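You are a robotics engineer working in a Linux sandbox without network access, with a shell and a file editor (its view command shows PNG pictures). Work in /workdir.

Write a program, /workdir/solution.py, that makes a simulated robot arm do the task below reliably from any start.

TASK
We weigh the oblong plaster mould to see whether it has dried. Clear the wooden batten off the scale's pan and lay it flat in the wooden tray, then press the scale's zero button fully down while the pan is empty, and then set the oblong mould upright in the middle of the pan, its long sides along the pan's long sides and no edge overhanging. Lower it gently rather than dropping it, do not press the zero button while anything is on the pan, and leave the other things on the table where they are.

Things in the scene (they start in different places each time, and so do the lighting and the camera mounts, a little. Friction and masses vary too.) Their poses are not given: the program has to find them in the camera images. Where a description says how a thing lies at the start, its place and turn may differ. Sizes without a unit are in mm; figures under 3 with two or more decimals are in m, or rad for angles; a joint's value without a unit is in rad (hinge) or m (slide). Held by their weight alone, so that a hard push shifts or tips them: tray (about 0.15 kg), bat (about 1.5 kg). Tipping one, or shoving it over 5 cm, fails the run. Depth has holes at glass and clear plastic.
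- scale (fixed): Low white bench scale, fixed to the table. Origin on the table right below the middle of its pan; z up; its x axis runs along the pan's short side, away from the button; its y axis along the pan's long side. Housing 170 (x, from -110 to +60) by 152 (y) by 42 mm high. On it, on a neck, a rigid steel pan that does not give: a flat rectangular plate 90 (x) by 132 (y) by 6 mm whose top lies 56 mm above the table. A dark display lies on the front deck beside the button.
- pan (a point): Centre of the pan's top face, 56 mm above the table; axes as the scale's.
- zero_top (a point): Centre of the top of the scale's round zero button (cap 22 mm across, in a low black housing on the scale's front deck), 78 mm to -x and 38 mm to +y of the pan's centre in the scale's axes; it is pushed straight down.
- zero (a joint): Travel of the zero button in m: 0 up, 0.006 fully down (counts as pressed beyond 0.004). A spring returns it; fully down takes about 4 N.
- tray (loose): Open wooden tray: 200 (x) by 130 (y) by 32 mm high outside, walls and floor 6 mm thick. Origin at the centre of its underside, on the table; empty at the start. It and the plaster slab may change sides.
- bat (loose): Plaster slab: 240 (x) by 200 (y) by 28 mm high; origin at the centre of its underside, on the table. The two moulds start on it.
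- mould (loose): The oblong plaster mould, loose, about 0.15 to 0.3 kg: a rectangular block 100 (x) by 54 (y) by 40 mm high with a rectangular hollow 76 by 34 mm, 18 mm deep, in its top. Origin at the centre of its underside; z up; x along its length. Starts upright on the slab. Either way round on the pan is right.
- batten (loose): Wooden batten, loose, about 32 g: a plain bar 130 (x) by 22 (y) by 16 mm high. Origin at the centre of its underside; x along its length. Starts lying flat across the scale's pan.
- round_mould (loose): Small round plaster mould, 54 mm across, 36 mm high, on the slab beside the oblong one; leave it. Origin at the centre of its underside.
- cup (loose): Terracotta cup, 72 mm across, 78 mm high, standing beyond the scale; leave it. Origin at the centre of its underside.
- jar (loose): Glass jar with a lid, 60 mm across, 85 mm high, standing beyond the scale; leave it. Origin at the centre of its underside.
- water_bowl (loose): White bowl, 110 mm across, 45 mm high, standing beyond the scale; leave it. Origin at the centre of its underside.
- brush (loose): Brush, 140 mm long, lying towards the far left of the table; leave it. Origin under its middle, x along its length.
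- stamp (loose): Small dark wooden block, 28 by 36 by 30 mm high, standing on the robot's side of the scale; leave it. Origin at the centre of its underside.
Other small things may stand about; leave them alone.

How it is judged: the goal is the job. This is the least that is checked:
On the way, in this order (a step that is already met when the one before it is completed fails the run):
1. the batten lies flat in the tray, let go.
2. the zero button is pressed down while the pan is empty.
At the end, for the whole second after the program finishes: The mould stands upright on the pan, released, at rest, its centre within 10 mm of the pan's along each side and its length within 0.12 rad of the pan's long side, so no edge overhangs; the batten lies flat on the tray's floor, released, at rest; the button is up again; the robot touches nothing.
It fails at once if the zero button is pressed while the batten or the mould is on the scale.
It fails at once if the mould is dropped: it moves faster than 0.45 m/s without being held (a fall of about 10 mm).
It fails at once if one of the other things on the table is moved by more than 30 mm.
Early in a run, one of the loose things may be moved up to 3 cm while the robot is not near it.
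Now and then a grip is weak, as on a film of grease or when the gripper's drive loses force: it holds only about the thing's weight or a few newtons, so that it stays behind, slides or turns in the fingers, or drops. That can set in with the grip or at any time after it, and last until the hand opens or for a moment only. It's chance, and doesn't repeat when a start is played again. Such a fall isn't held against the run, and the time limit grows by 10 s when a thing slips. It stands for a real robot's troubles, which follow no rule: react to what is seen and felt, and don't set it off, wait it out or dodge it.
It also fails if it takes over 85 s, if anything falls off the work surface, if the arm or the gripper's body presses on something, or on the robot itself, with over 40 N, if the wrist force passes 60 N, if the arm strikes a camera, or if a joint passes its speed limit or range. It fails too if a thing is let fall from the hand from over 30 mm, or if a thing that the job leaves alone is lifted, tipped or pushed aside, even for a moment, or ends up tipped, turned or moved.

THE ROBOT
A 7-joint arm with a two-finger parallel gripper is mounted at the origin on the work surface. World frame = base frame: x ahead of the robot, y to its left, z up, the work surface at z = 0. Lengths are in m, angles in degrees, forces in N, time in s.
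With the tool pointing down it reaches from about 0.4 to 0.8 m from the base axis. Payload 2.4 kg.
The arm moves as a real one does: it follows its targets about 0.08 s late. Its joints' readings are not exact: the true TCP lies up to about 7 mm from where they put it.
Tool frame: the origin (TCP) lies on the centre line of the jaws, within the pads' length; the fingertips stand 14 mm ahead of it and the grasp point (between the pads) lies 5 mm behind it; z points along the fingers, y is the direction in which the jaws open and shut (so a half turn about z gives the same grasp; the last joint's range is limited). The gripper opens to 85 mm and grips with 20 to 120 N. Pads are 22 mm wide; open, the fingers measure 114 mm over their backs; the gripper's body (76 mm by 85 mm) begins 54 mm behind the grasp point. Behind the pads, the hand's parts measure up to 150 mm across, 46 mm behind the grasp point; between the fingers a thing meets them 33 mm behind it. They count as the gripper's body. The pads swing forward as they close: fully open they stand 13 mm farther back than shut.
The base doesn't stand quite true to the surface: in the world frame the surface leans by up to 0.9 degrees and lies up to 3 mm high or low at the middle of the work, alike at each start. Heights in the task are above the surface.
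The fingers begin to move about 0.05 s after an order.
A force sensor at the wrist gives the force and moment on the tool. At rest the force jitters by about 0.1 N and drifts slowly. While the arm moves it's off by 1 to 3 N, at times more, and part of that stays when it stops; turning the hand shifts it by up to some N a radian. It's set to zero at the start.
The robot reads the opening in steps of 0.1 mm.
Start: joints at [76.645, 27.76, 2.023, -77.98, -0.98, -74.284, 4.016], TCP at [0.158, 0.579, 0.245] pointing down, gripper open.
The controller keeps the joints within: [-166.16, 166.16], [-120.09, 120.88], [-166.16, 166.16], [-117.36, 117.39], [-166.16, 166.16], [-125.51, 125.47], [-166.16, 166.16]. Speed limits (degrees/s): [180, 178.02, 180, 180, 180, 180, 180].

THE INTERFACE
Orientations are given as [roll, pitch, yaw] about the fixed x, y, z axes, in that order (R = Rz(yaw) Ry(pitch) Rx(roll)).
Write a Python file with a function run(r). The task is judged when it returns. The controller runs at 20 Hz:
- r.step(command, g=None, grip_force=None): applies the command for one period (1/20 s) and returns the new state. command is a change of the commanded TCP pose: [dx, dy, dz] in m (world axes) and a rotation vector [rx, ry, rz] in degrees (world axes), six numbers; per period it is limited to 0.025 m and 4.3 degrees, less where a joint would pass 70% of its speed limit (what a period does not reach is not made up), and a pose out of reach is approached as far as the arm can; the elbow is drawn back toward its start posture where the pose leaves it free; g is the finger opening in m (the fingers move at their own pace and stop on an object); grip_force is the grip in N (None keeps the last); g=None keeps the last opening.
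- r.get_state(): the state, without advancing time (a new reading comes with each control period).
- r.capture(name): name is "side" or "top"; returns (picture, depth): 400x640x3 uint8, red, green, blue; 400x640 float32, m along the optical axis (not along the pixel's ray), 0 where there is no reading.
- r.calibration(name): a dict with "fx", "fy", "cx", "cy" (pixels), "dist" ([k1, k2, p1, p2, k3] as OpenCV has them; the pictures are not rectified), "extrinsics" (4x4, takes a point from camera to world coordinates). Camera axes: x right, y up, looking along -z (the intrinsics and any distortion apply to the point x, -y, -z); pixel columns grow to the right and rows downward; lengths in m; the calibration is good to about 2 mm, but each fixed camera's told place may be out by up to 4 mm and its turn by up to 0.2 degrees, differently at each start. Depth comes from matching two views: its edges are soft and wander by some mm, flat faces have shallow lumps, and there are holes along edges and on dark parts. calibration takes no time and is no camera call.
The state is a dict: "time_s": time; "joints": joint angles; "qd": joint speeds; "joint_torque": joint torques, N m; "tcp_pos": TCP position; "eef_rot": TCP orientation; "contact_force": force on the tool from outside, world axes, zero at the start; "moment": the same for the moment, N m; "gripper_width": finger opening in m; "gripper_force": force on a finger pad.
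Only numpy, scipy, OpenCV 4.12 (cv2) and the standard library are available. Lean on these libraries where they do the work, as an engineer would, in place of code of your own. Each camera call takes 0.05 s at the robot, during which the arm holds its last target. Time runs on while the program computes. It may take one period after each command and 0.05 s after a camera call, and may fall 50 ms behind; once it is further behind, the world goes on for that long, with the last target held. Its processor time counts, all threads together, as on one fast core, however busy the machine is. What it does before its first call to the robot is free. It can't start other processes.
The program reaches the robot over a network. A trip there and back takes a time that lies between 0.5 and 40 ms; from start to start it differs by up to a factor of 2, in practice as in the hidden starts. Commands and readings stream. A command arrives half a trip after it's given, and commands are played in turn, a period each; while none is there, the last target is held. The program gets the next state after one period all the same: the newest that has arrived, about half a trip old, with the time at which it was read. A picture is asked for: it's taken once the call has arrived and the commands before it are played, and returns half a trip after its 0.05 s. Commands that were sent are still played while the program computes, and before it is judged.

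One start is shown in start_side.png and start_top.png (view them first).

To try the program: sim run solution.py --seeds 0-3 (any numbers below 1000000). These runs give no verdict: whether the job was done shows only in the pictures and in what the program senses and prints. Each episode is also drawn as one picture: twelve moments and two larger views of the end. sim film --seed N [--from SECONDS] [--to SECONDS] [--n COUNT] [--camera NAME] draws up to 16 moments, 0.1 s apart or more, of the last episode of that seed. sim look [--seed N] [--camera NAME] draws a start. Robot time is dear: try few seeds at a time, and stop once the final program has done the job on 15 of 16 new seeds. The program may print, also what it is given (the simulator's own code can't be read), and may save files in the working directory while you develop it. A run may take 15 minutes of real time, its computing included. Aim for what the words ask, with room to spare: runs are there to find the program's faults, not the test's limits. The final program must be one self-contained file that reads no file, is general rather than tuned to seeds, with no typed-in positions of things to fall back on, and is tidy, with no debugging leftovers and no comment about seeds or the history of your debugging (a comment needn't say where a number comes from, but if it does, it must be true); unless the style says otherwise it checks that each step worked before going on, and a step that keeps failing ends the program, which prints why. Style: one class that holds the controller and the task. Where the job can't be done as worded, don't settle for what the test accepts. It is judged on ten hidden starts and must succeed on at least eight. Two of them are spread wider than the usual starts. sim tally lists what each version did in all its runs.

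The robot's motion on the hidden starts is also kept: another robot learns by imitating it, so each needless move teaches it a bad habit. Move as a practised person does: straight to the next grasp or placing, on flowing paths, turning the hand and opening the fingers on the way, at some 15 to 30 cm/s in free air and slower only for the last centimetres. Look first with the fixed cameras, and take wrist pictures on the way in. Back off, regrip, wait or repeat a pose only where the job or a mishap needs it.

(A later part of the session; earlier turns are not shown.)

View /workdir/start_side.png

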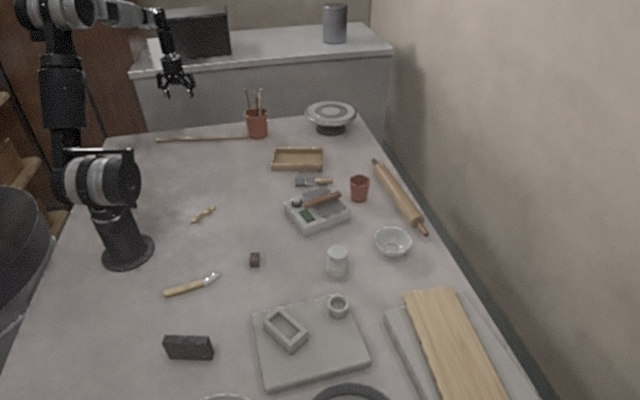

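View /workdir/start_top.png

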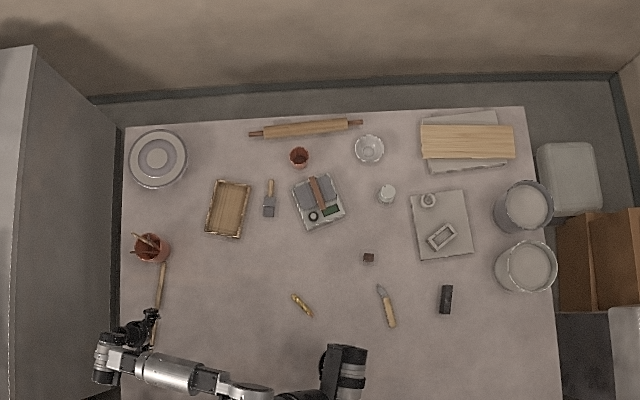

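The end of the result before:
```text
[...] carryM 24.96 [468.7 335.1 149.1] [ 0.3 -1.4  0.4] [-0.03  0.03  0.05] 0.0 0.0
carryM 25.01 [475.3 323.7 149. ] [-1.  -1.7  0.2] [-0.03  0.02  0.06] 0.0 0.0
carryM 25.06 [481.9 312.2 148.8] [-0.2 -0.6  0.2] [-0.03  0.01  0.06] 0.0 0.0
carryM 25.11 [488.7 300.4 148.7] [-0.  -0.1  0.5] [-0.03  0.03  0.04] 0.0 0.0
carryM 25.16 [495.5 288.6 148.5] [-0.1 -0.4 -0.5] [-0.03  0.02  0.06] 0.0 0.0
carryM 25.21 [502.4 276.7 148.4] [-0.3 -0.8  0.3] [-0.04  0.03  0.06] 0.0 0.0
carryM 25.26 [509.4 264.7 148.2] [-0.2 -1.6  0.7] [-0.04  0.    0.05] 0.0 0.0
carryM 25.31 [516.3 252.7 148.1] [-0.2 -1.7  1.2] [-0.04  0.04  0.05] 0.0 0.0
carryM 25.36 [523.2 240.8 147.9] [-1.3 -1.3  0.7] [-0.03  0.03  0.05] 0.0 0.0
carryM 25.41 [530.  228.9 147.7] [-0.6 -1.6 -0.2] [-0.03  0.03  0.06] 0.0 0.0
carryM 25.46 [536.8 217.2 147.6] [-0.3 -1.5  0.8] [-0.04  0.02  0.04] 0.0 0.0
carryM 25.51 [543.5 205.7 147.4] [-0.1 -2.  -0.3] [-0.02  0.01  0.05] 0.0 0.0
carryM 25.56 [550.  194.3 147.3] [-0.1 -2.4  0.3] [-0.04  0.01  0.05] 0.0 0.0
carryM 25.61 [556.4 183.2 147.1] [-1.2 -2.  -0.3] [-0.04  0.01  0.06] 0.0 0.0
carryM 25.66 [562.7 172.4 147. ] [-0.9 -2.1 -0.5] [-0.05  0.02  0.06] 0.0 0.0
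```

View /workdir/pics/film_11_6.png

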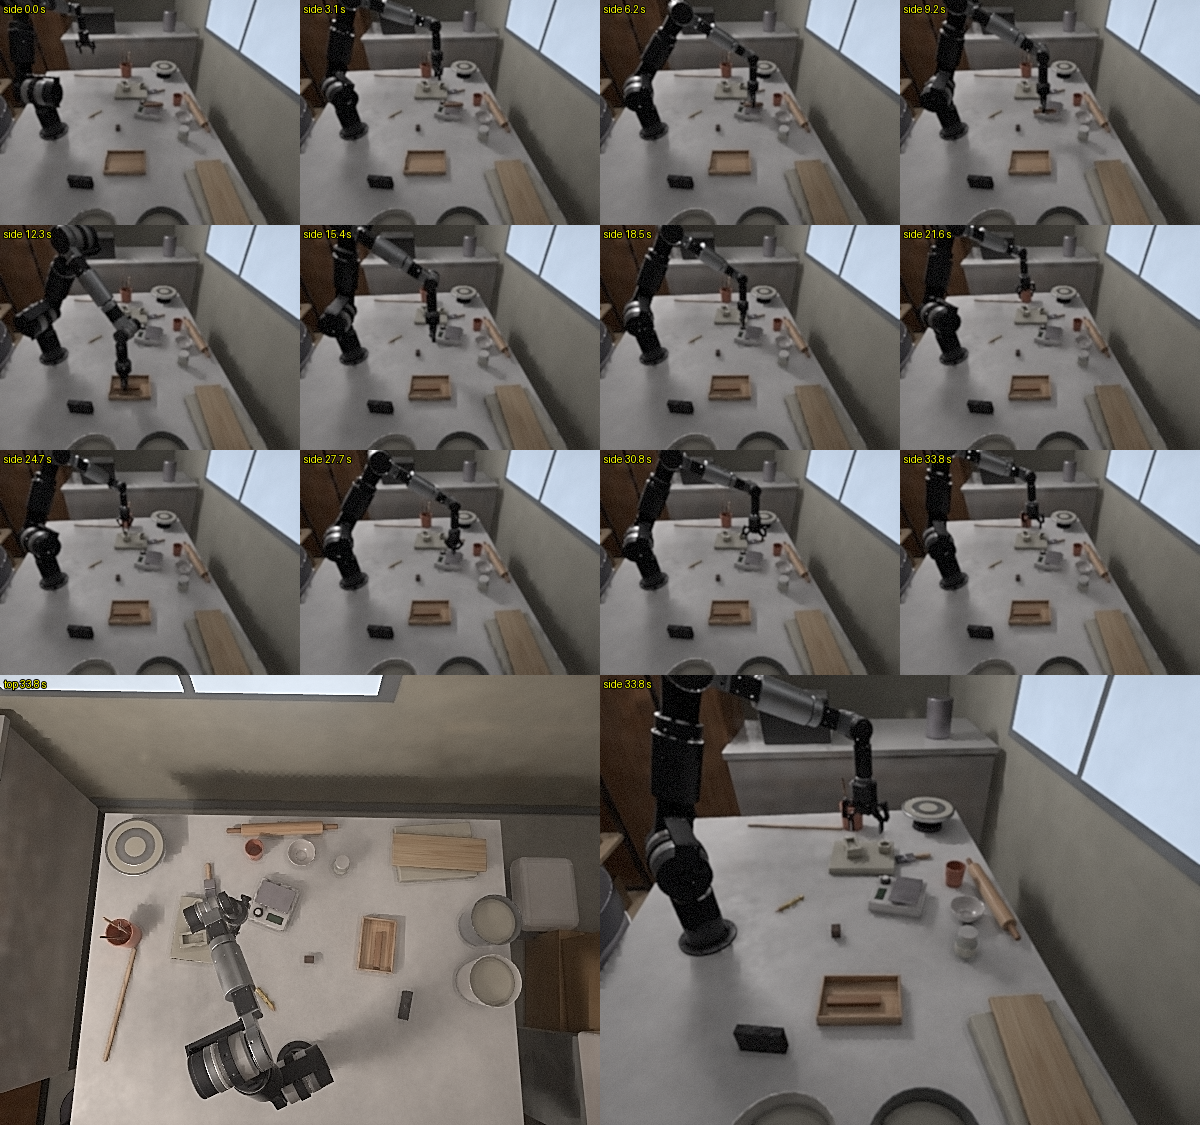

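```bash
cd /workdir; cat > solution.py <<'E'
"""Clear the batten off the scale, zero the scale and set the oblong mould on its pan.

Lengths are in metres and angles in radians. A pose is (x, y, yaw); heights count from the table.
Things are found by fitting their shapes to a height and colour chart made from the fixed cameras,
and the fit is sharpened on the edges in the pictures. Contact is found with the wrist force.
"""
from types import SimpleNamespace

import cv2
import numpy as np
from scipy import ndimage, optimize
from scipy.spatial.transform import Rotation

cv2.setNumThreads(1)

# A shape is a list of boxes (centre x, centre y, length, width, top); later ones replace earlier ones.
PAN_TOP, SLAB_TOP, TRAY_FLOOR, TRAY_RIM = 0.056, 0.028, 0.006, 0.032
BATTEN_HEIGHT, MOULD_HEIGHT = 0.016, 0.040
SCALE = [(-0.025, 0, 0.170, 0.152, 0.042), (0, 0, 0.090, 0.132, PAN_TOP)]
DISPLAY = [(-0.0775, -0.030, 0.030, 0.060, 0.0435)]
TRAY = [(0, 0, 0.200, 0.130, TRAY_RIM), (0, 0, 0.188, 0.118, TRAY_FLOOR)]
MOULD = [(0, 0, 0.100, 0.054, MOULD_HEIGHT), (0, 0, 0.076, 0.034, MOULD_HEIGHT - 0.018)]
BATTEN = [(0, 0, 0.130, 0.022, BATTEN_HEIGHT)]
BUTTON, BUTTON_TOP = np.array([-0.078, 0.038]), 0.062

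CELL, CHART_CORNER, CHART_SIZE = 0.004, np.array([0.20, -0.68]), (190, 340)
WORK_CENTRE, WORK_RADIUS = (0.58, 0.0), 0.55
WOOD = 0.13             # redness of wood over that of the table
WOOD_WEIGHT = 0.3       # height that counts as much in a fit as one unit of redness
MAX_MISFIT = 0.7

PERIOD = 0.05
TIP_AHEAD, FULL_OPENING, FINGER_BACK = 0.014, 0.085, 0.0145
CRUISE, NEAR_SPEED, TOUCH_SPEED = 0.28, 0.10, 0.012
ACCELERATION, TURN_RATE, WRIST_RANGE = 0.9, 1.3, 2.35
TRAVEL_HEIGHT = 0.095   # least height of a load's underside, or of the fingertips, between places
GRIP, LIGHT_GRIP = 50.0, 20.0
TOUCH_FORCE, BUMP_FORCE = 3.0, 12.0
ATTEMPTS = 4


# ---------------------------------------------------------------- geometry

def turn(yaw):
    c, s = np.cos(yaw), np.sin(yaw)
    return np.array([[c, -s], [s, c]])


def wrap(angle):
    """The smallest turn that is the same as this one for a thing with half-turn symmetry."""
    return (angle + np.pi / 2) % np.pi - np.pi / 2


def to_world(xy, pose):
    return np.asarray(xy) @ turn(pose[2]).T + pose[:2]


def to_local(xy, pose):
    return (np.asarray(xy) - pose[:2]) @ turn(pose[2])


def plane_z(plane, p):
    p = np.asarray(p)
    return plane[0] * (p[..., 0] - WORK_CENTRE[0]) + plane[1] * (p[..., 1] - WORK_CENTRE[1]) + plane[2]


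def pad_setback(opening):
    """How far the fingertips stand behind their place when shut."""
    return 0.013 * ((opening - 0.012) / (FULL_OPENING - 0.012)) ** 2


def plan_path(corners, yaw_change, speed, end_speed, rounding):
    """Position and share of the turn for each period along a polyline with rounded corners."""
    corners = np.array(corners, float)
    corners = corners[np.r_[True, np.linalg.norm(np.diff(corners, axis=0), axis=1) > 2e-4]]
    if len(corners) < 2:
        return []
    t = np.linspace(0, 1, 40)[:, None]
    line = [corners[0]]
    for k, (a, b, c) in enumerate(zip(corners, corners[1:], corners[2:])):
        before, after = np.linalg.norm(a - b), np.linalg.norm(c - b)
        enter = b + (a - b) * min(rounding / before, 0.95 if k == 0 else 0.5)
        leave = b + (c - b) * min(rounding / after, 0.95 if k == len(corners) - 3 else 0.5)
        line += list((1 - t) ** 2 * enter + 2 * t * (1 - t) * b + t ** 2 * leave)
    line = np.array(line + [corners[-1]])
    along = np.r_[0, np.cumsum(np.linalg.norm(np.diff(line, axis=0), axis=1))]
    s, ds = np.linspace(0, along[-1], max(int(along[-1] / 0.002), 8), retstep=True)
    path = np.column_stack([np.interp(s, along, c) for c in line.T])

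    level = np.r_[0, np.cumsum(np.linalg.norm(np.diff(path[:, :2], axis=0), axis=1))]
    progress = level / level[-1] if level[-1] > 0.04 else s / s[-1]
    share = progress ** 2 * (3 - 2 * progress)
    bend = np.linalg.norm(np.gradient(np.gradient(path, ds, axis=0), ds, axis=0), axis=1)
    v = np.minimum(np.sqrt(ACCELERATION / (bend + 1e-6)), TURN_RATE / (abs(np.gradient(share, ds) * yaw_change) + 1e-6))
    v = np.minimum(v, speed)
    v[0], v[-1] = 0, end_speed
    v = np.sqrt((v ** 2 + 2 * ACCELERATION * abs(s[:, None] - s)).min(1))
    times = np.r_[0, np.cumsum(2 * ds / (v[1:] + v[:-1]))]
    ticks = np.linspace(0, times[-1], int(times[-1] / PERIOD) + 2)[1:]
    return [(row[:3], row[3]) for row in np.column_stack([np.interp(ticks, times, c) for c in (*path.T, share)])]


# ---------------------------------------------------------------- cameras

def make_camera(calibration):
    c = calibration
    matrix = np.array([[c["fx"], 0, c["cx"]], [0, c["fy"], c["cy"]], [0, 0, 1.0]])
    distortion, pose = np.array(c["dist"], float), np.array(c["extrinsics"], float)
    axes = pose[:3, :3] * [1, -1, -1]
    pixels = np.dstack(np.meshgrid(np.arange(640.0), np.arange(400.0)))
    flat = cv2.undistortPoints(pixels.reshape(-1, 1, 2), matrix, distortion).reshape(pixels.shape)
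    rays = (np.dstack([flat, np.ones(pixels.shape[:2])]) @ axes.T).astype(np.float32)
    return SimpleNamespace(matrix=matrix, distortion=distortion, axes=axes, origin=pose[:3, 3], rays=rays)


def fit_table(camera, depth):
    """Slopes and middle height of the table as this camera sees it."""
    depth = depth[::2, ::2]
    p = (camera.origin + camera.rays[::2, ::2] * depth[..., None])[depth > 0]
    p = p[(abs(p - [*WORK_CENTRE, 0]) < [0.3, WORK_RADIUS, 0.03]).all(1)]
    design = np.c_[p[:, :2] - WORK_CENTRE, np.ones(len(p))]
    keep = np.ones(len(p), bool)
    for band in (0.012, 0.008, 0.006, 0.006):
        plane = np.linalg.lstsq(design[keep], p[keep, 2], rcond=None)[0]
        keep = abs(design @ plane - p[:, 2]) < band
    return plane


def project(camera, points, pose=np.zeros(3), base=0.0):
    """Pixels and depths of points of a thing that has this pose and stands at this height."""
    points = np.array(points, float).reshape(-1, 3)
    xy = to_world(points[:, :2], pose)
    q = (np.c_[xy, points[:, 2] + base + plane_z(camera.table, xy)] - camera.origin) @ camera.axes
    flat = q[:, :2] / q[:, 2:]
    k1, k2, p1, p2, k3 = camera.distortion
    r2 = (flat ** 2).sum(1, keepdims=True)
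    flat = flat * (1 + r2 * (k1 + r2 * (k2 + r2 * k3)) + 2 * (flat @ [[p2], [p1]])) + r2 * [p2, p1]
    return flat * camera.matrix.diagonal()[:2] + camera.matrix[:2, 2], q[:, 2]


def make_view(camera, picture, depth, tcp):
    """A picture with its points over the table, and a mask of the pixels that show the robot."""
    depth = depth * np.float32(camera.gain)
    points = camera.rays * depth[..., None] + camera.origin.astype(np.float32)
    points[..., 2] -= plane_z(camera.table.astype(np.float32), points)
    grey = cv2.cvtColor(picture, cv2.COLOR_RGB2GRAY)
    (pixel,), (distance,) = project(camera, tcp + [0, 0, 0.07])
    hand = cv2.circle(np.zeros_like(grey), tuple(int(c) for c in pixel), int(0.11 * camera.matrix[0, 0] / distance), 1, -1)
    black = grey < 0.27 * np.median(grey[140:280:4, 200:440:4])
    robot = (black & (hand > 0)) | ((points[..., 2] > 0.16) & (depth > 0))
    robot = cv2.dilate(robot.astype(np.uint8), np.ones((5, 5), np.uint8)) > 0
    return SimpleNamespace(camera=camera, picture=picture.astype(np.float32), depth=depth, points=points,
                           robot=robot, usable=(depth > 0) & ~robot)


# ---------------------------------------------------------------- charts and shape fitting

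def make_chart(views, ceiling=0.13):
    """Height, wood colour and how well each cell is seen, on a grid over the table."""
    sums = np.zeros((3, *CHART_SIZE), np.float32)
    for view in views:
        p, rgb = view.points[view.usable], view.picture[view.usable]
        i, j = np.rint((p[:, :2] - CHART_CORNER.astype(np.float32)) / CELL).astype(np.int32).T
        ok = (p[:, 2] > -0.03) & (p[:, 2] < ceiling) & (i >= 0) & (j >= 0) & (i < CHART_SIZE[0]) & (j < CHART_SIZE[1])
        rgb = rgb[ok]
        red = (rgb[:, 0] - rgb[:, 2]) / (rgb[:, 0] + rgb[:, 1] + rgb[:, 2] + 30)
        cells = i[ok] * CHART_SIZE[1] + j[ok]
        for total, values in zip(sums, (None, p[ok, 2], red - np.median(red[::7]))):
            total += np.bincount(cells, values, total.size).reshape(CHART_SIZE)
    count, height, wood = (cv2.GaussianBlur(total, (0, 0), 0.7) for total in sums)
    return SimpleNamespace(height=height / (count + 1e-4), wood=wood / (count + 1e-4), seen=np.minimum(count / 0.3, 1))


def paint(shape, yaw, x, y):
    """Height of a turned shape over the grid x by y, softened like depth, and the distance from its outline."""
    c, s = np.float32(np.cos(yaw)), np.float32(np.sin(yaw))
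    x, y = np.float32(x)[:, None], np.float32(y)
    u, v = c * x + s * y, c * y - s * x
    distances = [np.maximum(abs(u - cx) - length / 2, abs(v - cy) - width / 2) for cx, cy, length, width, _ in shape]
    height = np.zeros(u.shape, np.float32)
    for distance, box in zip(distances, shape):
        height += np.clip(0.5 - distance / 0.010, 0, 1) * (box[4] - height)
    return height, distances[0]


def paint_on_chart(shape, pose):
    return paint(shape, pose[2], *(CHART_CORNER[k] + CELL * np.arange(CHART_SIZE[k]) - pose[k] for k in (0, 1)))


def sample(layer, xy):
    return ndimage.map_coordinates(layer, ((np.reshape(xy, (-1, 2)) - CHART_CORNER) / CELL).T, order=1, mode="nearest")


def match(chart, shape, wooden, centre, radius, yaws, stride, base):
    """The best fit among these turns: pose, the height it stands at and the share of its contrast unexplained."""
    cell, margin = CELL * stride, 0.014
    offset, _, length, width, _ = shape[0]
    half = int(np.hypot(abs(offset) + length / 2 + margin, width / 2 + margin) / cell)
    n = half + int(radius / cell)
    middle = np.rint((np.asarray(centre[:2]) - CHART_CORNER) / CELL)
    window = np.array([[stride, 0, middle[1] - n * stride], [0, stride, middle[0] - n * stride]], float)
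    seen, height, wood = (cv2.warpAffine(layer, window, (2 * n + 1, 2 * n + 1), flags=cv2.WARP_INVERSE_MAP)
                          for layer in (chart.seen, chart.height, np.clip(chart.wood, 0, WOOD) * WOOD_WEIGHT))
    height = height - (base or 0.0)
    wood = wood * (wooden is not None)
    power, height, wood = seen * (height ** 2 + wood ** 2), seen * height, seen * wood
    grid = np.arange(-half, half + 1) * cell

    def correlate(layer, kernel):
        return cv2.matchTemplate(layer, kernel.astype(np.float32), cv2.TM_CCORR)

    best = SimpleNamespace(misfit=np.inf)
    for yaw in yaws:
        top, outside = paint(shape, yaw, grid, grid)
        tint = np.clip(0.5 - outside / 0.008, 0, 1) * (WOOD * WOOD_WEIGHT if wooden else 0.0)
        mask = (outside < margin) / (outside < margin).sum()
        visible = correlate(seen, mask) + 1e-3
        cost = correlate(power, mask) - 2 * correlate(height, mask * top) + correlate(seen, mask * (top ** 2 + tint ** 2))
        if wooden:
            cost -= 2 * correlate(wood, mask * tint)
        level = np.zeros_like(cost)
        if base is None:
            level = np.maximum(correlate(height, mask) - correlate(seen, mask * top), 0) / visible
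        contrast = sum((mask * a ** 2).sum() - (mask * a).sum() ** 2 for a in (top, tint))
        misfit = (cost - visible * level ** 2) / contrast + 0.8 * (1 - visible)
        k = np.unravel_index(misfit.argmin(), misfit.shape)
        if misfit[k] < best.misfit:
            xy = CHART_CORNER + middle * CELL + (np.array(k) - n + half) * cell
            best = SimpleNamespace(pose=np.array([*xy, yaw]), base=float(level[k]) + (base or 0.0), misfit=float(misfit[k]))
    return best


def search(chart, shape, wooden, centre, radius, base=None, span=np.pi):
    """Find a shape at any turn. wooden=None ignores colour; base=None leaves the height it stands at free."""
    rough = match(chart, shape, wooden, centre, radius, np.arange(0, span, np.pi / 15), 2, base)
    return match(chart, shape, wooden, rough.pose, 0.013, rough.pose[2] + np.radians(np.arange(-9, 10, 3)), 1, base)


def top_edges(shape):
    edges = []
    for x, y, length, width, top in shape:
        corners = [(x + a * length / 2, y + b * width / 2, top) for a, b in ((1, 1), (-1, 1), (-1, -1), (1, -1))]
        edges += [(corners[k - 1], corners[k]) for k in range(4)]
    return edges


SCALE_EDGES = top_edges(SCALE + 2 * DISPLAY)     # the display's edges are the clearest and count double
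MOULD_EDGES = top_edges([box[:4] + (MOULD_HEIGHT,) for box in MOULD])


def fit_edges(view, edges, pose, base, reach=0.008, swing=0.08):
    """Shift and turn a pose until its edges lie on the picture's; also gives the share of them in sight."""
    pieces = []
    for a, b in np.array(edges, float):
        n = max(1, round(np.linalg.norm(b - a) / 0.025))
        pieces += [a + (b - a) * (k + np.linspace(0.1, 0.9, 6)[:, None]) / n for k in range(n)]
    pieces = np.array(pieces)
    pixels, distance = project(view.camera, pieces, pose, base)
    pixels, distance = np.float32(pixels).reshape(-1, 6, 2), distance.reshape(-1, 6)
    along = pixels[:, -1] - pixels[:, 0]
    size = np.linalg.norm(along, axis=1)
    normal = along[:, ::-1] * [1, -1] / size[:, None]

    pitch = 0.25
    offsets = np.arange(-12, 12 + pitch, pitch)
    across = np.float32(pixels[:, :, None] + normal[:, None, None] * offsets[:, None]).reshape(-1, len(offsets), 2)
    profile = cv2.remap(view.picture, across, None, cv2.INTER_CUBIC).reshape(len(pieces), 6, -1, 3).mean(1)
    slope = ndimage.gaussian_filter1d(np.log(np.maximum(profile, 0) + 20), 2.5, axis=1, order=1) / pitch
    depth, robot = (cv2.remap(layer, pixels, None, cv2.INTER_NEAREST) for layer in (view.depth, np.uint8(view.robot)))
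    in_sight = (((depth > 0) & (depth < distance - 0.025)) | (robot > 0)).mean(1) < 0.4
    evidence = np.sqrt((np.linalg.norm(slope, axis=2) + 0.01) * size[:, None]) * in_sight[:, None]

    middles, rows = pieces.mean(1), np.arange(len(pieces))
    here = project(view.camera, middles, pose, base)[0]
    jacobian = np.array([((project(view.camera, middles, pose + d, base)[0] - here) * normal).sum(1) / 1e-3
                         for d in np.eye(3) * 1e-3])
    shift, span = np.zeros(3), np.array([reach, reach, swing])
    lattice = np.stack(np.meshgrid(*[np.linspace(-1, 1, 11)] * 3), -1).reshape(-1, 3)
    for _ in range(3):
        trials = shift + lattice * span
        at = np.clip((trials @ jacobian - offsets[0]) / pitch, 0, len(offsets) - 1.001)
        k = at.astype(int)
        score = (evidence[rows, k] * (k + 1 - at) + evidence[rows, k + 1] * (at - k)).sum(1)
        shift, span = trials[score.argmax()], span / 4
    return pose + shift, in_sight.mean()


def points_near(views, pose, half_length, half_width):
    """The measured points over a rectangle, in the rectangle's axes."""
    p = np.concatenate([view.points[view.usable & (abs(view.points[..., 1] - pose[1]) < 0.1)] for view in views])
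    p = np.c_[to_local(p[:, :2], pose), p[:, 2]]
    return p[(abs(p[:, 0]) < half_length) & (abs(p[:, 1]) < half_width)]


def fit_held_mould(view, pose, base):
    """Pose, base height and tilt about the jaws' axis of the mould in the hand, from depth."""
    points = points_near([view], pose, 0.075, 0.036) - [0, 0, base]
    points = points[(points[:, 2] > PAN_TOP + 0.010 - base) & (points[:, 2] < MOULD_HEIGHT + 0.025)]
    if len(points) < 60:
        return None

    def from_box(p, centre_z, half):
        q = abs(p - [0, 0, centre_z]) - half
        return np.linalg.norm(np.maximum(q, 0), axis=1) + np.minimum(q.max(1), 0)

    def from_surface(x):
        p = (points - [x[0], 0, x[1] + 0.02]) @ Rotation.from_rotvec([0, x[2], 0]).as_matrix()
        return np.maximum(from_box(p, 0, [0.050, 0.027, 0.020]), -from_box(p, 0.052, [0.038, 0.017, 0.050]))

    starts = [(0, drop, tilt) for drop in (0, -0.010, -0.020) for tilt in (0, -0.25, 0.25)]
    start = min(starts, key=lambda x: np.minimum(abs(from_surface(x)), 0.008).mean())
    along, rise, tilt = optimize.least_squares(from_surface, start, loss="soft_l1", f_scale=0.002,
                                               x_scale=[0.01, 0.01, 0.2], max_nfev=15).x
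    return np.array([*to_world([along, 0], pose), pose[2]]), base + rise, tilt


def stands_upright(views, pose):
    """Whether the mould's hollow faces up."""
    p = points_near(views, pose, 0.049, 0.026)
    hollow = p[(abs(p[:, :2]) < [0.028, 0.010]).all(1), 2]
    wall = p[(abs(p[:, :2]) > [0.039, 0.018]).any(1), 2]
    return len(hollow) > 5 and len(wall) > 5 and np.percentile(wall, 70) - np.median(hollow) > 0.006


# ---------------------------------------------------------------- the robot's job

class MouldWeighing:
    """The controller and the task. A step that keeps failing raises RuntimeError with the reason."""

    def __init__(self, robot):
        self.robot = robot
        self.state = robot.get_state()
        self.cameras = {name: make_camera(robot.calibration(name)) for name in ("top", "side")}
        self.position = np.array(self.state["tcp_pos"], float)
        self.attitude = Rotation.from_euler("xyz", self.state["eef_rot"], degrees=True)
        self.yaw = np.radians(self.state["eef_rot"][2])
        self.opening, self.grip = FULL_OPENING, GRIP
        self.forces = [np.array(self.state["contact_force"])]
        self.table = self.scale = self.tray = self.scene = self.load = None
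        self.batten = SimpleNamespace(name="batten", shape=BATTEN, wooden=True, pose=None, base=PAN_TOP,
                                      opening=0.056, tip_height=0.0025)
        self.mould = SimpleNamespace(name="mould", shape=MOULD, wooden=False, pose=None, base=SLAB_TOP,
                                     opening=FULL_OPENING, tip_height=0.011)

    # ------------------------------------------------------------ the task

    def run(self):
        self.survey()
        self.repeat(self.batten_to_tray, "the batten could not be laid in the tray")
        self.repeat(self.zero_scale, "the zero button could not be pressed")
        self.repeat(self.mould_to_pan, "the mould could not be set in the middle of the pan")

    def repeat(self, step, complaint):
        for _ in range(ATTEMPTS):
            trouble = step()
            if not trouble:
                return
            print(f"{self.state['time_s']:.1f} s: {trouble}")
        raise RuntimeError(f"{complaint}: {trouble}")

    def batten_to_tray(self):
        """Ends above the zero button. Like the other steps it returns None, or what went wrong."""
        if not self.batten_in_tray():
            trouble = self.pick(self.batten) or self.carry(self.tray, TRAY_RIM + 0.028) or self.lower_into_tray()
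            if trouble:
                self.recover(self.batten)
                return trouble
        button = to_world(BUTTON, self.scale)
        yaw = self.yaw + wrap(self.mould.pose[2] - self.yaw) / 2
        self.travel(button, BUTTON_TOP + 0.022, yaw if self.wrist_allows(yaw, button) else self.yaw, 0.0)
        views, chart = self.look()
        self.tray = self.refind(chart, TRAY, True, self.tray, 0.0).pose
        self.find_batten_in_tray(views, chart)
        self.update(self.mould, views, chart)
        if not self.batten_in_tray():
            self.recover(self.batten)
            return None if self.batten_in_tray() else "the batten does not lie flat in the tray"
        self.remember(chart)
        return None

    def lower_into_tray(self):
        _, chart = self.look(("side",), ceiling=TRAY_RIM + 0.012)
        found = self.refind(chart, TRAY, True, self.tray, 0.0)
        if np.linalg.norm(found.pose[:2] - self.tray[:2]) > 0.010:
            self.tray = found.pose
        return self.set_down(self.tray, TRAY_FLOOR)

    def zero_scale(self):
        button = to_world(BUTTON, self.scale)
        if np.linalg.norm(self.position[:2] - button) > 0.01:
            self.travel(button, BUTTON_TOP + 0.022, self.yaw, 0.0)
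        if not self.pan_is_empty():
            raise RuntimeError("something lies on the pan, so the zero button must not be pressed")
        self.glide([self.tcp_at(button, BUTTON_TOP + 0.010)], speed=NEAR_SPEED, end_speed=0.02)
        trace, hit_stop = [], False
        while not hit_stop and self.position[2] > self.tcp_at(button, BUTTON_TOP - 0.020)[2]:
            push = self.forces[-1][2] - np.median([force for _, force in trace[:5]] or [self.forces[-1][2]])
            hit_stop = push > 6.0
            if not hit_stop:
                self.step(self.position - [0, 0, PERIOD * (TOUCH_SPEED if push > 1.0 else 0.02)])
                trace.append((self.state["tcp_pos"][2], self.forces[-1][2]))
        # A pressed button shows as a soft spring over its whole stroke just above the hard stop.
        height, force = np.array(trace).T
        height -= height[-1]
        spring, free = force[(height > 0.003) & (height < 0.0047)], force[(height > 0.007) & (height < 0.012)]
        if hit_stop and len(spring) and len(free) and 0.8 < np.median(spring) - np.median(free) < 5.0:
            self.step(self.position + [0, 0, 0.002])
            return None
        self.glide([self.tcp_at(button, BUTTON_TOP + 0.030)])
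        return "the button's stroke was not felt"

    def mould_to_pan(self):
        target = self.scale + [0, 0, np.pi / 2]
        if self.mould.pose is not None and self.mould_on_pan(target):
            return None
        trouble = self.pick(self.mould) or self.carry(target, PAN_TOP + 0.030) or self.lower_onto_pan(target)
        if trouble:
            self.recover(self.mould)
            return trouble
        self.glide([self.tcp_at(self.position[:2], PAN_TOP + MOULD_HEIGHT + 0.035)])
        views, chart = self.look()
        self.mould.pose, self.mould.base = target, PAN_TOP
        if not self.update(self.mould, views, chart, tolerance=0.0):
            self.recover(self.mould)
        return None if self.mould_on_pan(target) else "the mould does not stand in the middle of the pan"

    def lower_onto_pan(self, target):
        """Measure where the mould sits in the hand, in the same camera as the pan, and set it down by that."""
        self.hold(2)
        view = self.capture("side")
        tcp = np.array(self.state["tcp_pos"])
        hand = np.array([tcp[0], tcp[1], self.yaw])
        pose = np.array([*to_world(self.load.offset, hand), self.yaw])
        base = tcp[2] - plane_z(self.table, tcp) - self.load.hang
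        fit = fit_held_mould(view, pose, base)
        if fit is not None:
            pose, seen_base, tilt = fit
            slid = abs(seen_base - base) > 0.006
            seen_base = seen_base if slid else (base + seen_base) / 2
            if abs(tilt) < 0.15:
                pose = fit_edges(view, MOULD_EDGES, pose, seen_base, 0.010, 0.05)[0]
            else:
                seen_base -= 0.05 * abs(np.sin(tilt))
            self.load.offset = to_local(pose[:2], hand)
            self.load.hang += base - seen_base
            self.load.askew = abs(tilt) >= 0.15
        return self.set_down(target, PAN_TOP)

    # ------------------------------------------------------------ handling

    def pick(self, thing):
        """Come down over a thing, look whether it is still there, and close the fingers on it."""
        xy, self.opening_for_grasp = self.choose_grasp(thing)
        top = thing.base + thing.shape[0][4]
        self.travel(xy, top + 0.025, self.hand_yaw(thing.pose), self.opening_for_grasp)
        if not self.update(thing, *self.look(("side",))) and not self.update(thing, *self.look()):
            return f"the {thing.name} is not where it was"
        xy, self.opening = self.choose_grasp(thing)
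        top = thing.base + thing.shape[0][4]
        goal = self.tcp_at(xy, thing.base + thing.tip_height, thing.shape[0][3])
        if self.glide([self.tcp_at(xy, top + 0.012), goal + [0, 0, 0.002 if thing.wooden else 0]],
                      self.yaw + wrap(thing.pose[2] - self.yaw), NEAR_SPEED, 0.02 if thing.wooden else 0.0):
            return f"the fingers met something on the way to the {thing.name}"
        if thing.wooden:
            # The pads swing forward as they close, so feel for the support first and rise by as much.
            swing = pad_setback(self.opening) - pad_setback(thing.shape[0][3])
            touched = self.creep(goal[2] - swing, 0.02)
            self.step(self.position + [0, 0, swing + 0.002 * touched])
        self.load = SimpleNamespace(thing=thing, opening=self.opening, askew=False, width=0.0,
                                    offset=to_local(thing.pose[:2], np.array([*xy, self.yaw])) * [1, 0],
                                    hang=self.position[2] - plane_z(self.table, xy) - thing.base)
        return self.close(look_meanwhile=thing is self.batten)

    def close(self, look_meanwhile=False):
        self.opening, self.grip = 0.0, GRIP
        self.step()
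        if look_meanwhile:
            _, chart = self.look()
            self.tray = self.refind(chart, TRAY, True, self.tray, 0.0).pose
            self.remember(chart)
        for _ in range(20):
            width = self.state["gripper_width"]
            self.step()
            if abs(self.state["gripper_width"] - width) < 0.0003 and (self.state["gripper_force"] > 2 or width < 0.002):
                break
        self.load.width = self.state["gripper_width"]
        _, _, _, width, height = self.load.thing.shape[0]
        if not (height if self.load.thing is self.batten else width) - 0.004 < self.load.width < width + 0.005:
            return f"the fingers did not close on the {self.load.thing.name}"
        return None

    def carry(self, target, hover):
        """Lift the load and bring it over the target; a grip that is weak at the start is taken afresh."""
        start = self.position.copy()
        yaw = self.hand_yaw(target)
        xy = target[:2] - turn(yaw) @ self.load.offset
        lift = self.load.hang - TIP_AHEAD
        height = max(self.clear_height(xy), self.load.thing.base + 0.03) + lift
        if np.linalg.norm(xy - start[:2]) < 0.03:
            height = max(hover, self.load.thing.base + 0.01) + lift
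        for _ in range(ATTEMPTS):
            trouble = self.glide([self.tcp_at(start[:2], height), self.tcp_at(xy, height), self.tcp_at(xy, hover + lift)],
                                 yaw, rounding=0.03)
            if trouble != "weak":
                break
            print(f"{self.state['time_s']:.1f} s: the grip on the {self.load.thing.name} is weak; gripping again")
            self.creep(start[2], 0.02, force=8.0)
            self.open(self.load.opening, rise=0.0)
            self.glide([start], speed=NEAR_SPEED)
            failure = self.close()
            if failure:
                return failure
        name = self.load.thing.name
        return trouble and {"lost": f"the {name} slipped out of the fingers", "bump": f"the {name} met something on the way",
                            "weak": f"the grip on the {name} stays weak"}[trouble]

    def set_down(self, target, surface):
        """Lower the load until it is felt to rest, and let go."""
        thing = self.load.thing
        yaw = self.yaw + wrap(target[2] - self.yaw)
        xy = target[:2] - turn(yaw) @ self.load.offset
        rest = np.array([*xy, plane_z(self.table, xy) + surface + self.load.hang])
        slow = np.array([*xy, min(rest[2] + 0.006, self.position[2])])
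        trouble = self.glide([(slow + [*xy, self.position[2]]) / 2 + [0, 0, (self.position[2] - slow[2]) / 4], slow],
                             yaw, NEAR_SPEED, TOUCH_SPEED, bump=TOUCH_FORCE + 1)
        touched = trouble == "bump" or (not trouble and self.creep(rest[2] - 0.030))
        if touched and (self.load.askew or self.state["tcp_pos"][2] > rest[2] + 0.005):
            # It has turned in the fingers: a light grip lets it swivel flat as it is lowered further.
            self.grip = LIGHT_GRIP
            self.creep(self.position[2] - 0.045, force=9.0)
        if not self.holding():
            return f"the {thing.name} slipped out of the fingers"
        if not touched:
            return f"the {thing.name} was not felt to touch down"
        self.open(min(self.load.width + 0.024, FULL_OPENING), rise=0.0012)
        thing.pose, thing.base, self.load = target, surface, None
        return None

    def open(self, opening, rise):
        self.opening = opening
        self.step(self.position + [0, 0, rise])
        for _ in range(15):
            self.step()
            if self.state["gripper_width"] > opening - 0.008 and self.state["gripper_force"] < 1:
                break

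    def holding(self):
        return self.state["gripper_width"] > max(self.load.width - 0.008, 0.008)

    def recover(self, thing):
        """After a mishap: put down what is still held, draw back and find the thing again."""
        if self.load and self.holding():
            self.creep(self.tcp_at(self.position[:2], 0.0)[2], 0.02)
            self.open(self.load.opening, rise=0.001)
        self.load, self.opening = None, thing.opening
        here = self.position[:2].copy()
        self.glide([np.maximum(self.position, self.tcp_at(here, TRAVEL_HEIGHT + 0.04))])
        self.hold(4)
        if self.find_lost(thing, here):
            return
        aside = turn(-0.35 * np.sign(here[1])) @ here * (0.48 / np.linalg.norm(here))
        self.glide([self.tcp_at(aside, 0.2)])
        if not self.find_lost(thing, here):
            raise RuntimeError(f"the {thing.name} cannot be seen lying where it could be picked up as it should be")

    def choose_grasp(self, thing):
        """The place along a thing and the opening that leave the fingers most room on both sides."""
        _, _, length, width, _ = thing.shape[0]
        tall = (self.scene.height > thing.base + 0.016) & (paint_on_chart(thing.shape, thing.pose)[1] > 0.008)
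        tall &= paint_on_chart(thing.shape, thing.remembered)[1] > 0.008
        tall = cv2.morphologyEx(np.uint8(tall), cv2.MORPH_OPEN, np.ones((2, 2), np.uint8))
        room = cv2.distanceTransform(1 - tall, cv2.DIST_L2, 5) * CELL - CELL / 2
        button = to_world(BUTTON, self.scale)

        def merit(choice):
            along, opening = choice
            fingers = to_world([(along + a, side * (opening / 2 + b)) for a in (-0.011, 0, 0.011)
                                for b in (0, FINGER_BACK) for side in (-1, 1)], thing.pose)
            outside = min(sample(room, fingers).min(), np.linalg.norm(fingers - button, axis=1).min() - 0.015)
            return min(outside, (opening - width) / 2) - 0.12 * abs(along)

        along, opening = max(((length * share, thing.opening - less) for share in (0, 0.1, -0.1, 0.2, -0.2)
                              for less in (0, 0.005, 0.010, 0.015, 0.020)), key=merit)
        return to_world([along, 0], thing.pose), opening

    def wrist_allows(self, yaw, xy):
        return abs(yaw - np.arctan2(xy[1], xy[0])) < WRIST_RANGE

    def hand_yaw(self, pose):
        """The nearest turn of the hand that lines it up with a pose and that the last joint can reach."""
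        options = pose[2] + np.pi * np.arange(-4, 4)
        return min((yaw for yaw in options if self.wrist_allows(yaw, pose)), key=lambda yaw: abs(yaw - self.yaw))

    def clear_height(self, xy):
        """A height at which the way from here to xy is free."""
        way = np.linspace(self.position[:2], xy, 60)
        relief = cv2.dilate(cv2.blur(self.scene.height, (3, 3)), cv2.getStructuringElement(cv2.MORPH_ELLIPSE, (33, 33)))
        return max(TRAVEL_HEIGHT, sample(relief, way).max() + 0.02)

    # ------------------------------------------------------------ seeing

    def survey(self):
        """Bring both cameras to one table plane and one scale position, and find the things."""
        shots = {name: self.robot.capture(name) for name in self.cameras}
        planes = {name: fit_table(camera, shots[name][1]) for name, camera in self.cameras.items()}
        self.table = (planes["top"] + planes["side"]) / 2
        self.table[2] = 0.15 * planes["top"][2] + 0.85 * planes["side"][2]   # the nearer camera errs less in height
        for name, camera in self.cameras.items():
            camera.gain = (camera.origin[2] - self.table[2]) / (camera.origin[2] - planes[name][2])
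            camera.table = fit_table(camera, shots[name][1] * camera.gain)

        def views():
            return [make_view(camera, *shots[name], self.position) for name, camera in self.cameras.items()]

        top, side = views()
        rough = self.require(search(make_chart([top]), SCALE, False, WORK_CENTRE, 0.35, 0.0, 2 * np.pi), "scale")
        from_top = fit_edges(top, SCALE_EDGES, rough.pose, 0.0, 0.010)[0]
        from_side = fit_edges(side, SCALE_EDGES, from_top, 0.0, 0.015, 0.03)[0]
        self.scale = 0.4 * from_top + 0.6 * from_side
        for camera, seen in zip(self.cameras.values(), (from_top, from_side)):
            camera.origin[:2] += self.scale[:2] - seen[:2]

        both = views()
        self.scene = make_chart(both)
        self.tray = self.require(search(self.scene, TRAY, True, WORK_CENTRE, WORK_RADIUS, 0.0), "tray").pose
        self.batten.pose = self.require(search(self.scene, BATTEN, True, self.scale, 0.07), "batten").pose
        rough = self.require(search(self.scene, MOULD, False, WORK_CENTRE, WORK_RADIUS, SLAB_TOP), "mould")
        self.mould.pose = self.sharpen_mould(both, rough.pose, SLAB_TOP)
        self.batten.remembered, self.mould.remembered = self.batten.pose, self.mould.pose

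    @staticmethod
    def require(found, name):
        if found.misfit > MAX_MISFIT:
            raise RuntimeError(f"the {name} cannot be seen")
        return found

    def capture(self, name):
        picture, depth = self.robot.capture(name)
        self.state = self.robot.get_state()
        return make_view(self.cameras[name], picture, depth, np.array(self.state["tcp_pos"]))

    def look(self, names=("top", "side"), ceiling=0.13):
        views = [self.capture(name) for name in names]
        return views, make_chart(views, ceiling)

    def remember(self, chart):
        """Take what is well seen now into the chart of the scene, except around the hand."""
        fresh = (chart.seen > 0.9) & (paint_on_chart([(0, 0, 0.2, 0.2, 0)], [*self.position[:2], 0])[1] > 0)
        self.scene.height[fresh], self.scene.wood[fresh] = chart.height[fresh], chart.wood[fresh]
        self.mould.remembered = self.mould.pose

    @staticmethod
    def refind(chart, shape, wooden, pose, base):
        """A thing near its last pose; the last pose stands if the fit is poor."""
        rough = match(chart, shape, wooden, pose, 0.045, pose[2] + np.radians(np.arange(-24, 25, 12)), 2, base)
        found = match(chart, shape, wooden, rough.pose, 0.009, rough.pose[2] + np.radians(np.arange(-6, 7, 3)), 1, base)
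        if found.misfit > MAX_MISFIT:
            found.pose = pose
        return found

    @staticmethod
    def sharpen_mould(views, pose, base):
        fits = [fit_edges(view, MOULD_EDGES, pose, base, 0.010) for view in views]
        weights = [sight ** 4 * view.camera.axes[2, 2] ** 2 + 1e-6 for view, (_, sight) in zip(views, fits)]
        return np.average([fit for fit, _ in fits], axis=0, weights=weights)

    def update(self, thing, views, chart, tolerance=0.007):
        """Follow a thing that may have been moved a little; tells whether it was seen."""
        in_tray = thing.base < TRAY_RIM and (abs(to_local(thing.pose[:2], self.tray)) < [0.1, 0.065]).all()
        found = self.refind(chart, thing.shape, None if in_tray else thing.wooden, thing.pose, None)
        if found.misfit > MAX_MISFIT:
            return in_tray
        pose = self.sharpen_mould(views, found.pose, thing.base) if thing is self.mould else found.pose
        if np.linalg.norm(pose[:2] - thing.pose[:2]) > tolerance or abs(wrap(pose[2] - thing.pose[2])) > 0.12:
            thing.pose = pose
        return True

    def find_batten_in_tray(self, views, chart):
        """Look for the batten in what stands above the empty tray; tells whether it is there."""
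        relief, outside = paint_on_chart(TRAY, self.tray)
        inside = SimpleNamespace(height=chart.height - relief, wood=chart.wood, seen=chart.seen * (outside < -0.004))
        found = search(inside, BATTEN, None, self.tray, 0.09, 0.0)
        self.batten.flat = False
        if found.misfit < MAX_MISFIT + 0.1:
            p = points_near(views, found.pose, 0.058, 0.007)
            ends = [np.percentile(p[side * p[:, 0] > 0.025, 2], 60) if (side * p[:, 0] > 0.025).any() else np.nan for side in (-1, 1)]
            self.batten.pose, self.batten.base = found.pose, max(np.nanmean(ends) - BATTEN_HEIGHT, TRAY_FLOOR)
            self.batten.flat = max(ends) < TRAY_FLOOR + BATTEN_HEIGHT + 0.007
        return found.misfit < MAX_MISFIT + 0.1

    def find_lost(self, thing, near):
        """Look for a thing in what has been added to the remembered scene; tells whether it was found."""
        views, chart = self.look()
        if thing is self.batten:
            self.tray = self.refind(chart, TRAY, True, self.tray, 0.0).pose
            if self.find_batten_in_tray(views, chart) and self.batten.flat:
                return True
        relief, outside = paint_on_chart(thing.shape, thing.remembered)
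        added = SimpleNamespace(height=np.maximum(chart.height - self.scene.height + relief, 0), seen=chart.seen,
                                wood=chart.wood - self.scene.wood * (outside > 0.008))
        found = min((search(added, thing.shape, thing.wooden, centre, radius, 0.0)
                     for centre, radius in ((near, 0.25), (thing.pose, 0.04))), key=lambda fit: fit.misfit)
        if found.misfit > MAX_MISFIT:
            return thing is self.batten and self.find_batten_in_tray(views, chart)
        _, _, length, width, height = thing.shape[0]
        top = np.percentile(points_near(views, found.pose, 0.45 * length, 0.45 * width)[:, 2], 75)
        level = min((0.0, SLAB_TOP, PAN_TOP), key=lambda level: abs(top - height - level))
        thing.pose, thing.base = found.pose, level if abs(top - height - level) < 0.006 else max(top - height, 0.0)
        if thing is self.mould:
            thing.pose = self.sharpen_mould(views, found.pose, thing.base)
            return stands_upright(views, thing.pose)
        return True

    def batten_in_tray(self):
        ends = to_local(to_world([(-0.065, 0), (0.065, 0)], self.batten.pose), self.tray)
        return getattr(self.batten, "flat", False) and (abs(ends) < [0.098, 0.060]).all()

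    def pan_is_empty(self):
        over_pan = paint_on_chart(SCALE[1:], self.scale)[1] < -0.006
        return ((self.last_chart.height > PAN_TOP + 0.011) & (self.last_chart.seen > 0.9) & over_pan).sum() < 25

    def mould_on_pan(self, target):
        return (abs(self.mould.base - PAN_TOP) < 0.005 and abs(to_local(self.mould.pose[:2], target)).max() < 0.0065
                and abs(wrap(self.mould.pose[2] - target[2])) < 0.08)

    # ------------------------------------------------------------ moving

    def tcp_at(self, xy, tip_height, opening=0.012):
        """The TCP position that puts the fingertips at this height over the table."""
        return np.array([xy[0], xy[1], plane_z(self.table, xy) + tip_height + TIP_AHEAD - pad_setback(opening)])

    def step(self, position=None, yaw=None):
        position = self.position if position is None else np.array(position, float)
        self.yaw = self.yaw if yaw is None else yaw
        attitude = Rotation.from_euler("xyz", [np.pi, 0, self.yaw])
        command = [*(position - self.position), *(attitude * self.attitude.inv()).as_rotvec(degrees=True)]
        self.state = self.robot.step(command, self.opening, self.grip)
        self.position, self.attitude = position, attitude
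        self.forces = self.forces[-5:] + [np.array(self.state["contact_force"])]

    def hold(self, periods):
        for _ in range(periods):
            self.step()

    def travel(self, xy, tip_height, yaw, opening):
        """Take the empty hand over to xy in one arc, turning it and setting the fingers on the way."""
        goal = self.tcp_at(xy, tip_height)
        corners = [goal]
        if np.linalg.norm(xy - self.position[:2]) > 0.04:
            height = max(self.clear_height(xy), tip_height) + 0.02
            corners = [np.maximum(self.position, self.tcp_at(self.position[:2], height)), self.tcp_at(xy, height), goal]
        if self.glide(corners, yaw, opening=opening):
            raise RuntimeError("the hand met something on its way")

    def glide(self, corners, yaw=None, speed=CRUISE, end_speed=0.0, rounding=0.05, opening=None, bump=BUMP_FORCE):
        """Follow a smooth path. Ends early with "bump", "lost" or "weak" when the hand feels trouble."""
        start, start_yaw = self.position, self.yaw
        change = 0.0 if yaw is None else yaw - start_yaw
        calm = self.forces[-1] if np.linalg.norm(self.forces[-1]) < 6 else np.zeros(3)
        pressing = np.linalg.norm(self.forces[-1] - calm) > 1
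        for position, share in plan_path([start, *corners], change, speed, end_speed, rounding):
            if opening is not None and share > 0.01:
                self.opening = opening
            stride = position - self.position
            self.step(position, start_yaw + share * change)
            force = np.linalg.norm(self.forces[-1] - calm)
            leaving = stride[2] > 0 and position[2] - start[2] < 0.015
            if force > bump and not leaving:
                self.step(np.array(self.state["tcp_pos"]) if stride[2] < 0 else self.position - 2 * stride)
                return "bump"
            if self.load and self.opening == 0 and not self.holding():
                for part in (0.75, 0.5, 0.25):
                    self.step(self.position + part * stride)
                return "lost"
            just_lifted = 0 < position[2] - start[2] < 0.025 and np.linalg.norm(position[:2] - start[:2]) < 0.002
            if self.load and self.opening == 0 and just_lifted and self.state["gripper_force"] < 0.3 * self.grip:
                return "weak"
        return None

    def creep(self, lowest, speed=TOUCH_SPEED, force=TOUCH_FORCE):
        """Go slowly straight down; tells whether something was touched before the lowest z."""
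        calm = min(np.median(self.forces, axis=0)[2], self.forces[-1][2] + 1.0)
        while self.position[2] > lowest:
            self.step([*self.position[:2], max(self.position[2] - speed * PERIOD, lowest)])
            if self.forces[-1][2] - calm > force:
                return True
        return False


def run(r):
    try:
        MouldWeighing(r).run()
        print("Done: the batten is in the tray, the scale was zeroed and the mould stands on the pan.")
    except RuntimeError as reason:
        print(f"Stopped: {reason}")
E
python3 - <<'E'
s=open('solution.py').read()
s=s.replace("""        return views, make_chart(views, ceiling)
""","""        self.last_chart = make_chart(views, ceiling)
        return views, self.last_chart
""").replace("self.opening_for_grasp","opening").replace("        pressing = np.linalg.norm(self.forces[-1] - calm) > 1\n","")
open('solution.py','w').write(s)
E
cat > dev_tail.py <<'E'

import pickle, traceback
np.set_printoptions(suppress=True, precision=3, linewidth=200)
class Rec:
    def __init__(s,r): s.r=r; s.log=[]; s.shots=[]; s.cals={n:r.calibration(n) for n in('top','side')}; s.hook=None
    def get_state(s): return s.r.get_state()
    def calibration(s,n): return s.r.calibration(n)
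    def capture(s,n):
        x=s.r.capture(n); s.shots.append((n,x,s.r.get_state())); return x
    def step(s,c,g=None,f=None):
        if s.hook: g=s.hook(g)
        st=s.r.step(c,g,f); s.log.append((np.array(c),g,f,st)); return st
NOTES=[]
def spy(name,fmt):
    f=globals()[name]
    def g(*a,**k):
        o=f(*a,**k); NOTES.append(f'{T.state["time_s"]:.1f} '+fmt(a,o)); return o
    globals()[name]=g
nm=lambda sh:{id(SCALE):'scale',id(TRAY):'tray',id(MOULD):'mould',id(BATTEN):'batten'}[id(sh)]
_m=match
def match(*a):
    o=_m(*a)
    if a[6]==1: NOTES.append(f'{T.state["time_s"]:.1f} {nm(a[1])} {o.pose} b{o.base:.3f} mis {o.misfit:.2f}')
    return o
spy('fit_edges',lambda a,o:f'  edges {"top" if a[0].camera.origin[2]>1.3 else "side"} {o[0]} sight {o[1]:.2f} b{a[3]:.4f}')
spy('fit_held_mould',lambda a,o:f'  held {a[1]} {a[2]:.4f} -> {o}')
def run(r):
    global T
    R=Rec(r); T=MouldWeighing(R)
    if 'inject' in globals(): inject(R,T)
    ok=False
    try: T.run(); ok=True
    except RuntimeError as e: print('STOP',e)
    except Exception: print(traceback.format_exc())
    t=T.state['time_s']; n=len(NOTES); key=int(R.cals["top"]["extrinsics"][2,3]*1e5)
    if ok:
        T.load=None; p=T.position[:2]
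        T.glide([T.tcp_at(p,.2),T.tcp_at(turn(.5*np.sign(T.tray[1])*-1)@p*(.48/np.linalg.norm(p)),.25)]); T.hold(3)
        v=T.capture('top'); T.capture('side'); tg=T.scale+[0,0,np.pi/2]
        sc=fit_edges(v,SCALE_EDGES,T.scale,0)[0]; c=make_chart([v])
        m=fit_edges(v,MOULD_EDGES,search(c,MOULD,False,tg,.03).pose,PAN_TOP,.01)[0]
        print(f'END t={t:.1f} top-camera error mm',to_local(m[:2],sc)*1e3,'yaw %.3f'%wrap(m[2]-sc[2]-np.pi/2),'own',to_local(T.mould.pose[:2],T.scale)*1e3,'%.3f'%wrap(T.mould.pose[2]-tg[2]),'batten',to_local(T.batten.pose[:2],T.tray)*1e3,key)
    else: print(key)
    open(f'd/r{key}.txt','w').write('\n'.join(NOTES[:n])+'\n')
    pickle.dump(dict(cals=R.cals,log=R.log,shots=R.shots,t=t),open(f'd/r{key}.pkl','wb'))
E
cat solution.py dev_tail.py > dev.py; sim run dev.py --seeds 0,5,6; tail -n 40 d/r*.txt
```

```text
seed 0: ran (14.62 s, 0.83 s of it while the program computed)
  peaks (forces smoothed over 0.04 s; joint_speed as a share of its limit): {'wrist_N': 1.26, 'joint_speed': 0.33}
  printed:
    5.0 s: the batten is not where it was
    8.9 s: the batten is not where it was
    11.1 s: the batten is not where it was
    13.2 s: the batten is not where it was
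    STOP the batten could not be laid in the tray: the batten is not where it was
    170905
seed 5: ran (12.56 s, 0.63 s of it while the program computed)
  peaks (forces smoothed over 0.04 s; joint_speed as a share of its limit): {'wrist_N': 1.25, 'joint_speed': 0.23}
  printed:
    4.5 s: the batten is not where it was
    7.2 s: the batten is not where it was
    9.2 s: the batten is not where it was
    11.1 s: the batten is not where it was
    STOP the batten could not be laid in the tray: the batten is not where it was
    172269
seed 6: ran (16.42 s, 0.7 s of it while the program computed)
  peaks (forces smoothed over 0.04 s; joint_speed as a share of its limit): {'wrist_N': 3.09, 'joint_speed': 0.33}
  printed:
    4.2 s: the batten is not where it was
    7.9 s: the batten is not where it was
    11.6 s: the fingers did not close on the batten
    15.0 s: the batten does not lie flat in the tray
    STOP the batten could not be laid in the tray: the batten does not lie flat in the tray
    172316
seed 0 drawn, picture: /workdir/pics/film_14_0.png
seed 5 drawn, picture: /workdir/pics/film_14_5.png
seed 6 drawn, picture: /workdir/pics/film_14_6.png
3 run
==> d/r170905.txt <==
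0.0 scale [ 0.672 -0.124  5.969] b0.000 mis 0.39
0.0   edges top [ 0.668 -0.122  5.94 ] sight 1.00 b0.0000
0.0   edges side [ 0.664 -0.125  5.937] sight 1.00 b0.0000
0.0 tray [0.456 0.328 2.88 ] b0.000 mis 0.41
0.0 batten [ 0.652 -0.12   2.932] b0.050 mis 0.52
0.0 mould [ 0.428 -0.372  2.199] b0.028 mis 0.22
0.0   edges top [ 0.428 -0.374  2.183] sight 1.00 b0.0280
0.0   edges side [ 0.421 -0.382  2.186] sight 1.00 b0.0280
4.0 batten [ 0.648 -0.116  2.985] b0.054 mis 0.72
4.2 batten [ 0.648 -0.116  2.827] b0.054 mis 0.79
5.0 tray [0.46  0.308 2.88 ] b0.000 mis 0.44
5.0 batten [0.48  0.384 2.827] b0.000 mis 0.73
7.7 batten [0.5   0.356 2.88 ] b0.007 mis 0.84
7.8 batten [0.508 0.356 2.88 ] b0.004 mis 1.01
8.9 tray [0.46  0.308 2.88 ] b0.000 mis 0.48
8.9 batten [0.476 0.404 0.262] b0.000 mis 0.77
9.8 batten [ 0.452  0.408 -0.209] b0.008 mis 0.84
10.0 batten [ 0.428  0.372 -0.157] b0.004 mis 1.09
11.1 tray [0.46  0.308 2.88 ] b0.000 mis 0.46
11.1 batten [0.484 0.38  2.88 ] b0.000 mis 0.72
12.0 batten [0.5   0.36  2.932] b0.006 mis 0.88
12.2 batten [0.504 0.356 2.88 ] b0.005 mis 1.00
13.2 tray [0.46  0.308 2.88 ] b0.000 mis 0.51
13.2 batten [0.488 0.4   0.209] b0.000 mis 0.78

==> d/r172269.txt <==
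0.0 scale [ 0.52  -0.08   6.126] b0.000 mis 0.42
0.0   edges top [ 0.521 -0.08   6.126] sight 1.00 b0.0000
0.0   edges side [ 0.52  -0.077  6.135] sight 0.98 b0.0000
0.0 tray [ 0.468 -0.412  2.985] b0.000 mis 0.28
0.0 batten [ 0.5   -0.072  0.105] b0.053 mis 0.47
0.0 mould [0.56  0.228 1.309] b0.028 mis 0.26
0.0   edges top [0.558 0.224 1.269] sight 1.00 b0.0280
0.0   edges side [0.557 0.217 1.277] sight 1.00 b0.0280
3.6 batten [ 0.504 -0.068  0.   ] b0.055 mis 0.84
3.7 batten [ 0.504 -0.068  0.   ] b0.054 mis 0.83
4.5 tray [ 0.44  -0.4    2.985] b0.000 mis 0.28
4.5 batten [ 0.444 -0.324 -0.157] b0.000 mis 0.69
6.1 batten [ 0.484 -0.348 -0.157] b0.006 mis 1.07
6.3 batten [ 0.488 -0.348 -0.209] b0.006 mis 1.12
7.2 tray [ 0.444 -0.4    2.985] b0.000 mis 0.40
7.2 batten [ 0.488 -0.332 -0.157] b0.000 mis 0.70
8.1 batten [ 0.484 -0.348 -0.157] b0.007 mis 1.08
8.3 batten [ 0.484 -0.348 -0.157] b0.007 mis 1.13
9.2 tray [ 0.444 -0.4    2.985] b0.000 mis 0.38
9.2 batten [ 0.488 -0.332 -0.157] b0.000 mis 0.70
10.0 batten [ 0.484 -0.348 -0.105] b0.007 mis 1.13
10.2 batten [ 0.484 -0.348 -0.157] b0.007 mis 1.16
11.1 tray [ 0.444 -0.4    2.985] b0.000 mis 0.39
11.1 batten [ 0.464 -0.328  2.985] b0.000 mis 0.70

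==> d/r172316.txt <==
0.0 scale [0.604 0.1   5.969] b0.000 mis 0.38
0.0   edges top [0.602 0.1   5.947] sight 1.00 b0.0000
0.0   edges side [0.605 0.099 5.908] sight 0.93 b0.0000
0.0 tray [ 0.408 -0.28   3.037] b0.000 mis 0.24
0.0 batten [0.592 0.112 0.   ] b0.053 mis 0.57
0.0 mould [0.44  0.396 1.728] b0.028 mis 0.53
0.0   edges top [0.435 0.391 1.743] sight 1.00 b0.0280
0.0   edges side [0.437 0.388 1.727] sight 1.00 b0.0280
3.2 batten [ 0.588  0.116 -0.052] b0.053 mis 0.89
3.4 batten [0.592 0.112 0.   ] b0.053 mis 0.75
4.2 tray [ 0.432 -0.284  3.037] b0.000 mis 0.23
4.2 batten [ 0.392 -0.364  0.105] b0.000 mis 0.77
6.8 batten [ 0.392 -0.336 -0.157] b0.005 mis 0.92
6.9 batten [ 0.392 -0.336 -0.157] b0.006 mis 0.97
7.9 tray [ 0.432 -0.284  3.037] b0.000 mis 0.30
7.9 batten [ 0.38  -0.328 -0.105] b0.000 mis 0.64
8.8 batten [ 0.428 -0.336 -0.157] b0.006 mis 0.61
10.1 tray [ 0.432 -0.288  3.037] b0.000 mis 0.45
11.6 tray [ 0.436 -0.276  2.985] b0.000 mis 0.31
11.6 batten [ 0.452 -0.328  2.932] b0.000 mis 0.64
14.1 tray [ 0.436 -0.276  2.985] b0.000 mis 0.23
14.1 batten [ 0.44  -0.356 -0.105] b0.000 mis 0.75
14.1 mould [0.44  0.396 1.738] b0.029 mis 0.60
14.1   edges top [0.435 0.391 1.739] sight 1.00 b0.0280
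14.1   edges side [0.438 0.387 1.745] sight 1.00 b0.0280
15.0 tray [ 0.44  -0.276  2.985] b0.000 mis 0.23
15.0 batten [ 0.4   -0.372  0.471] b0.000 mis 0.77
```

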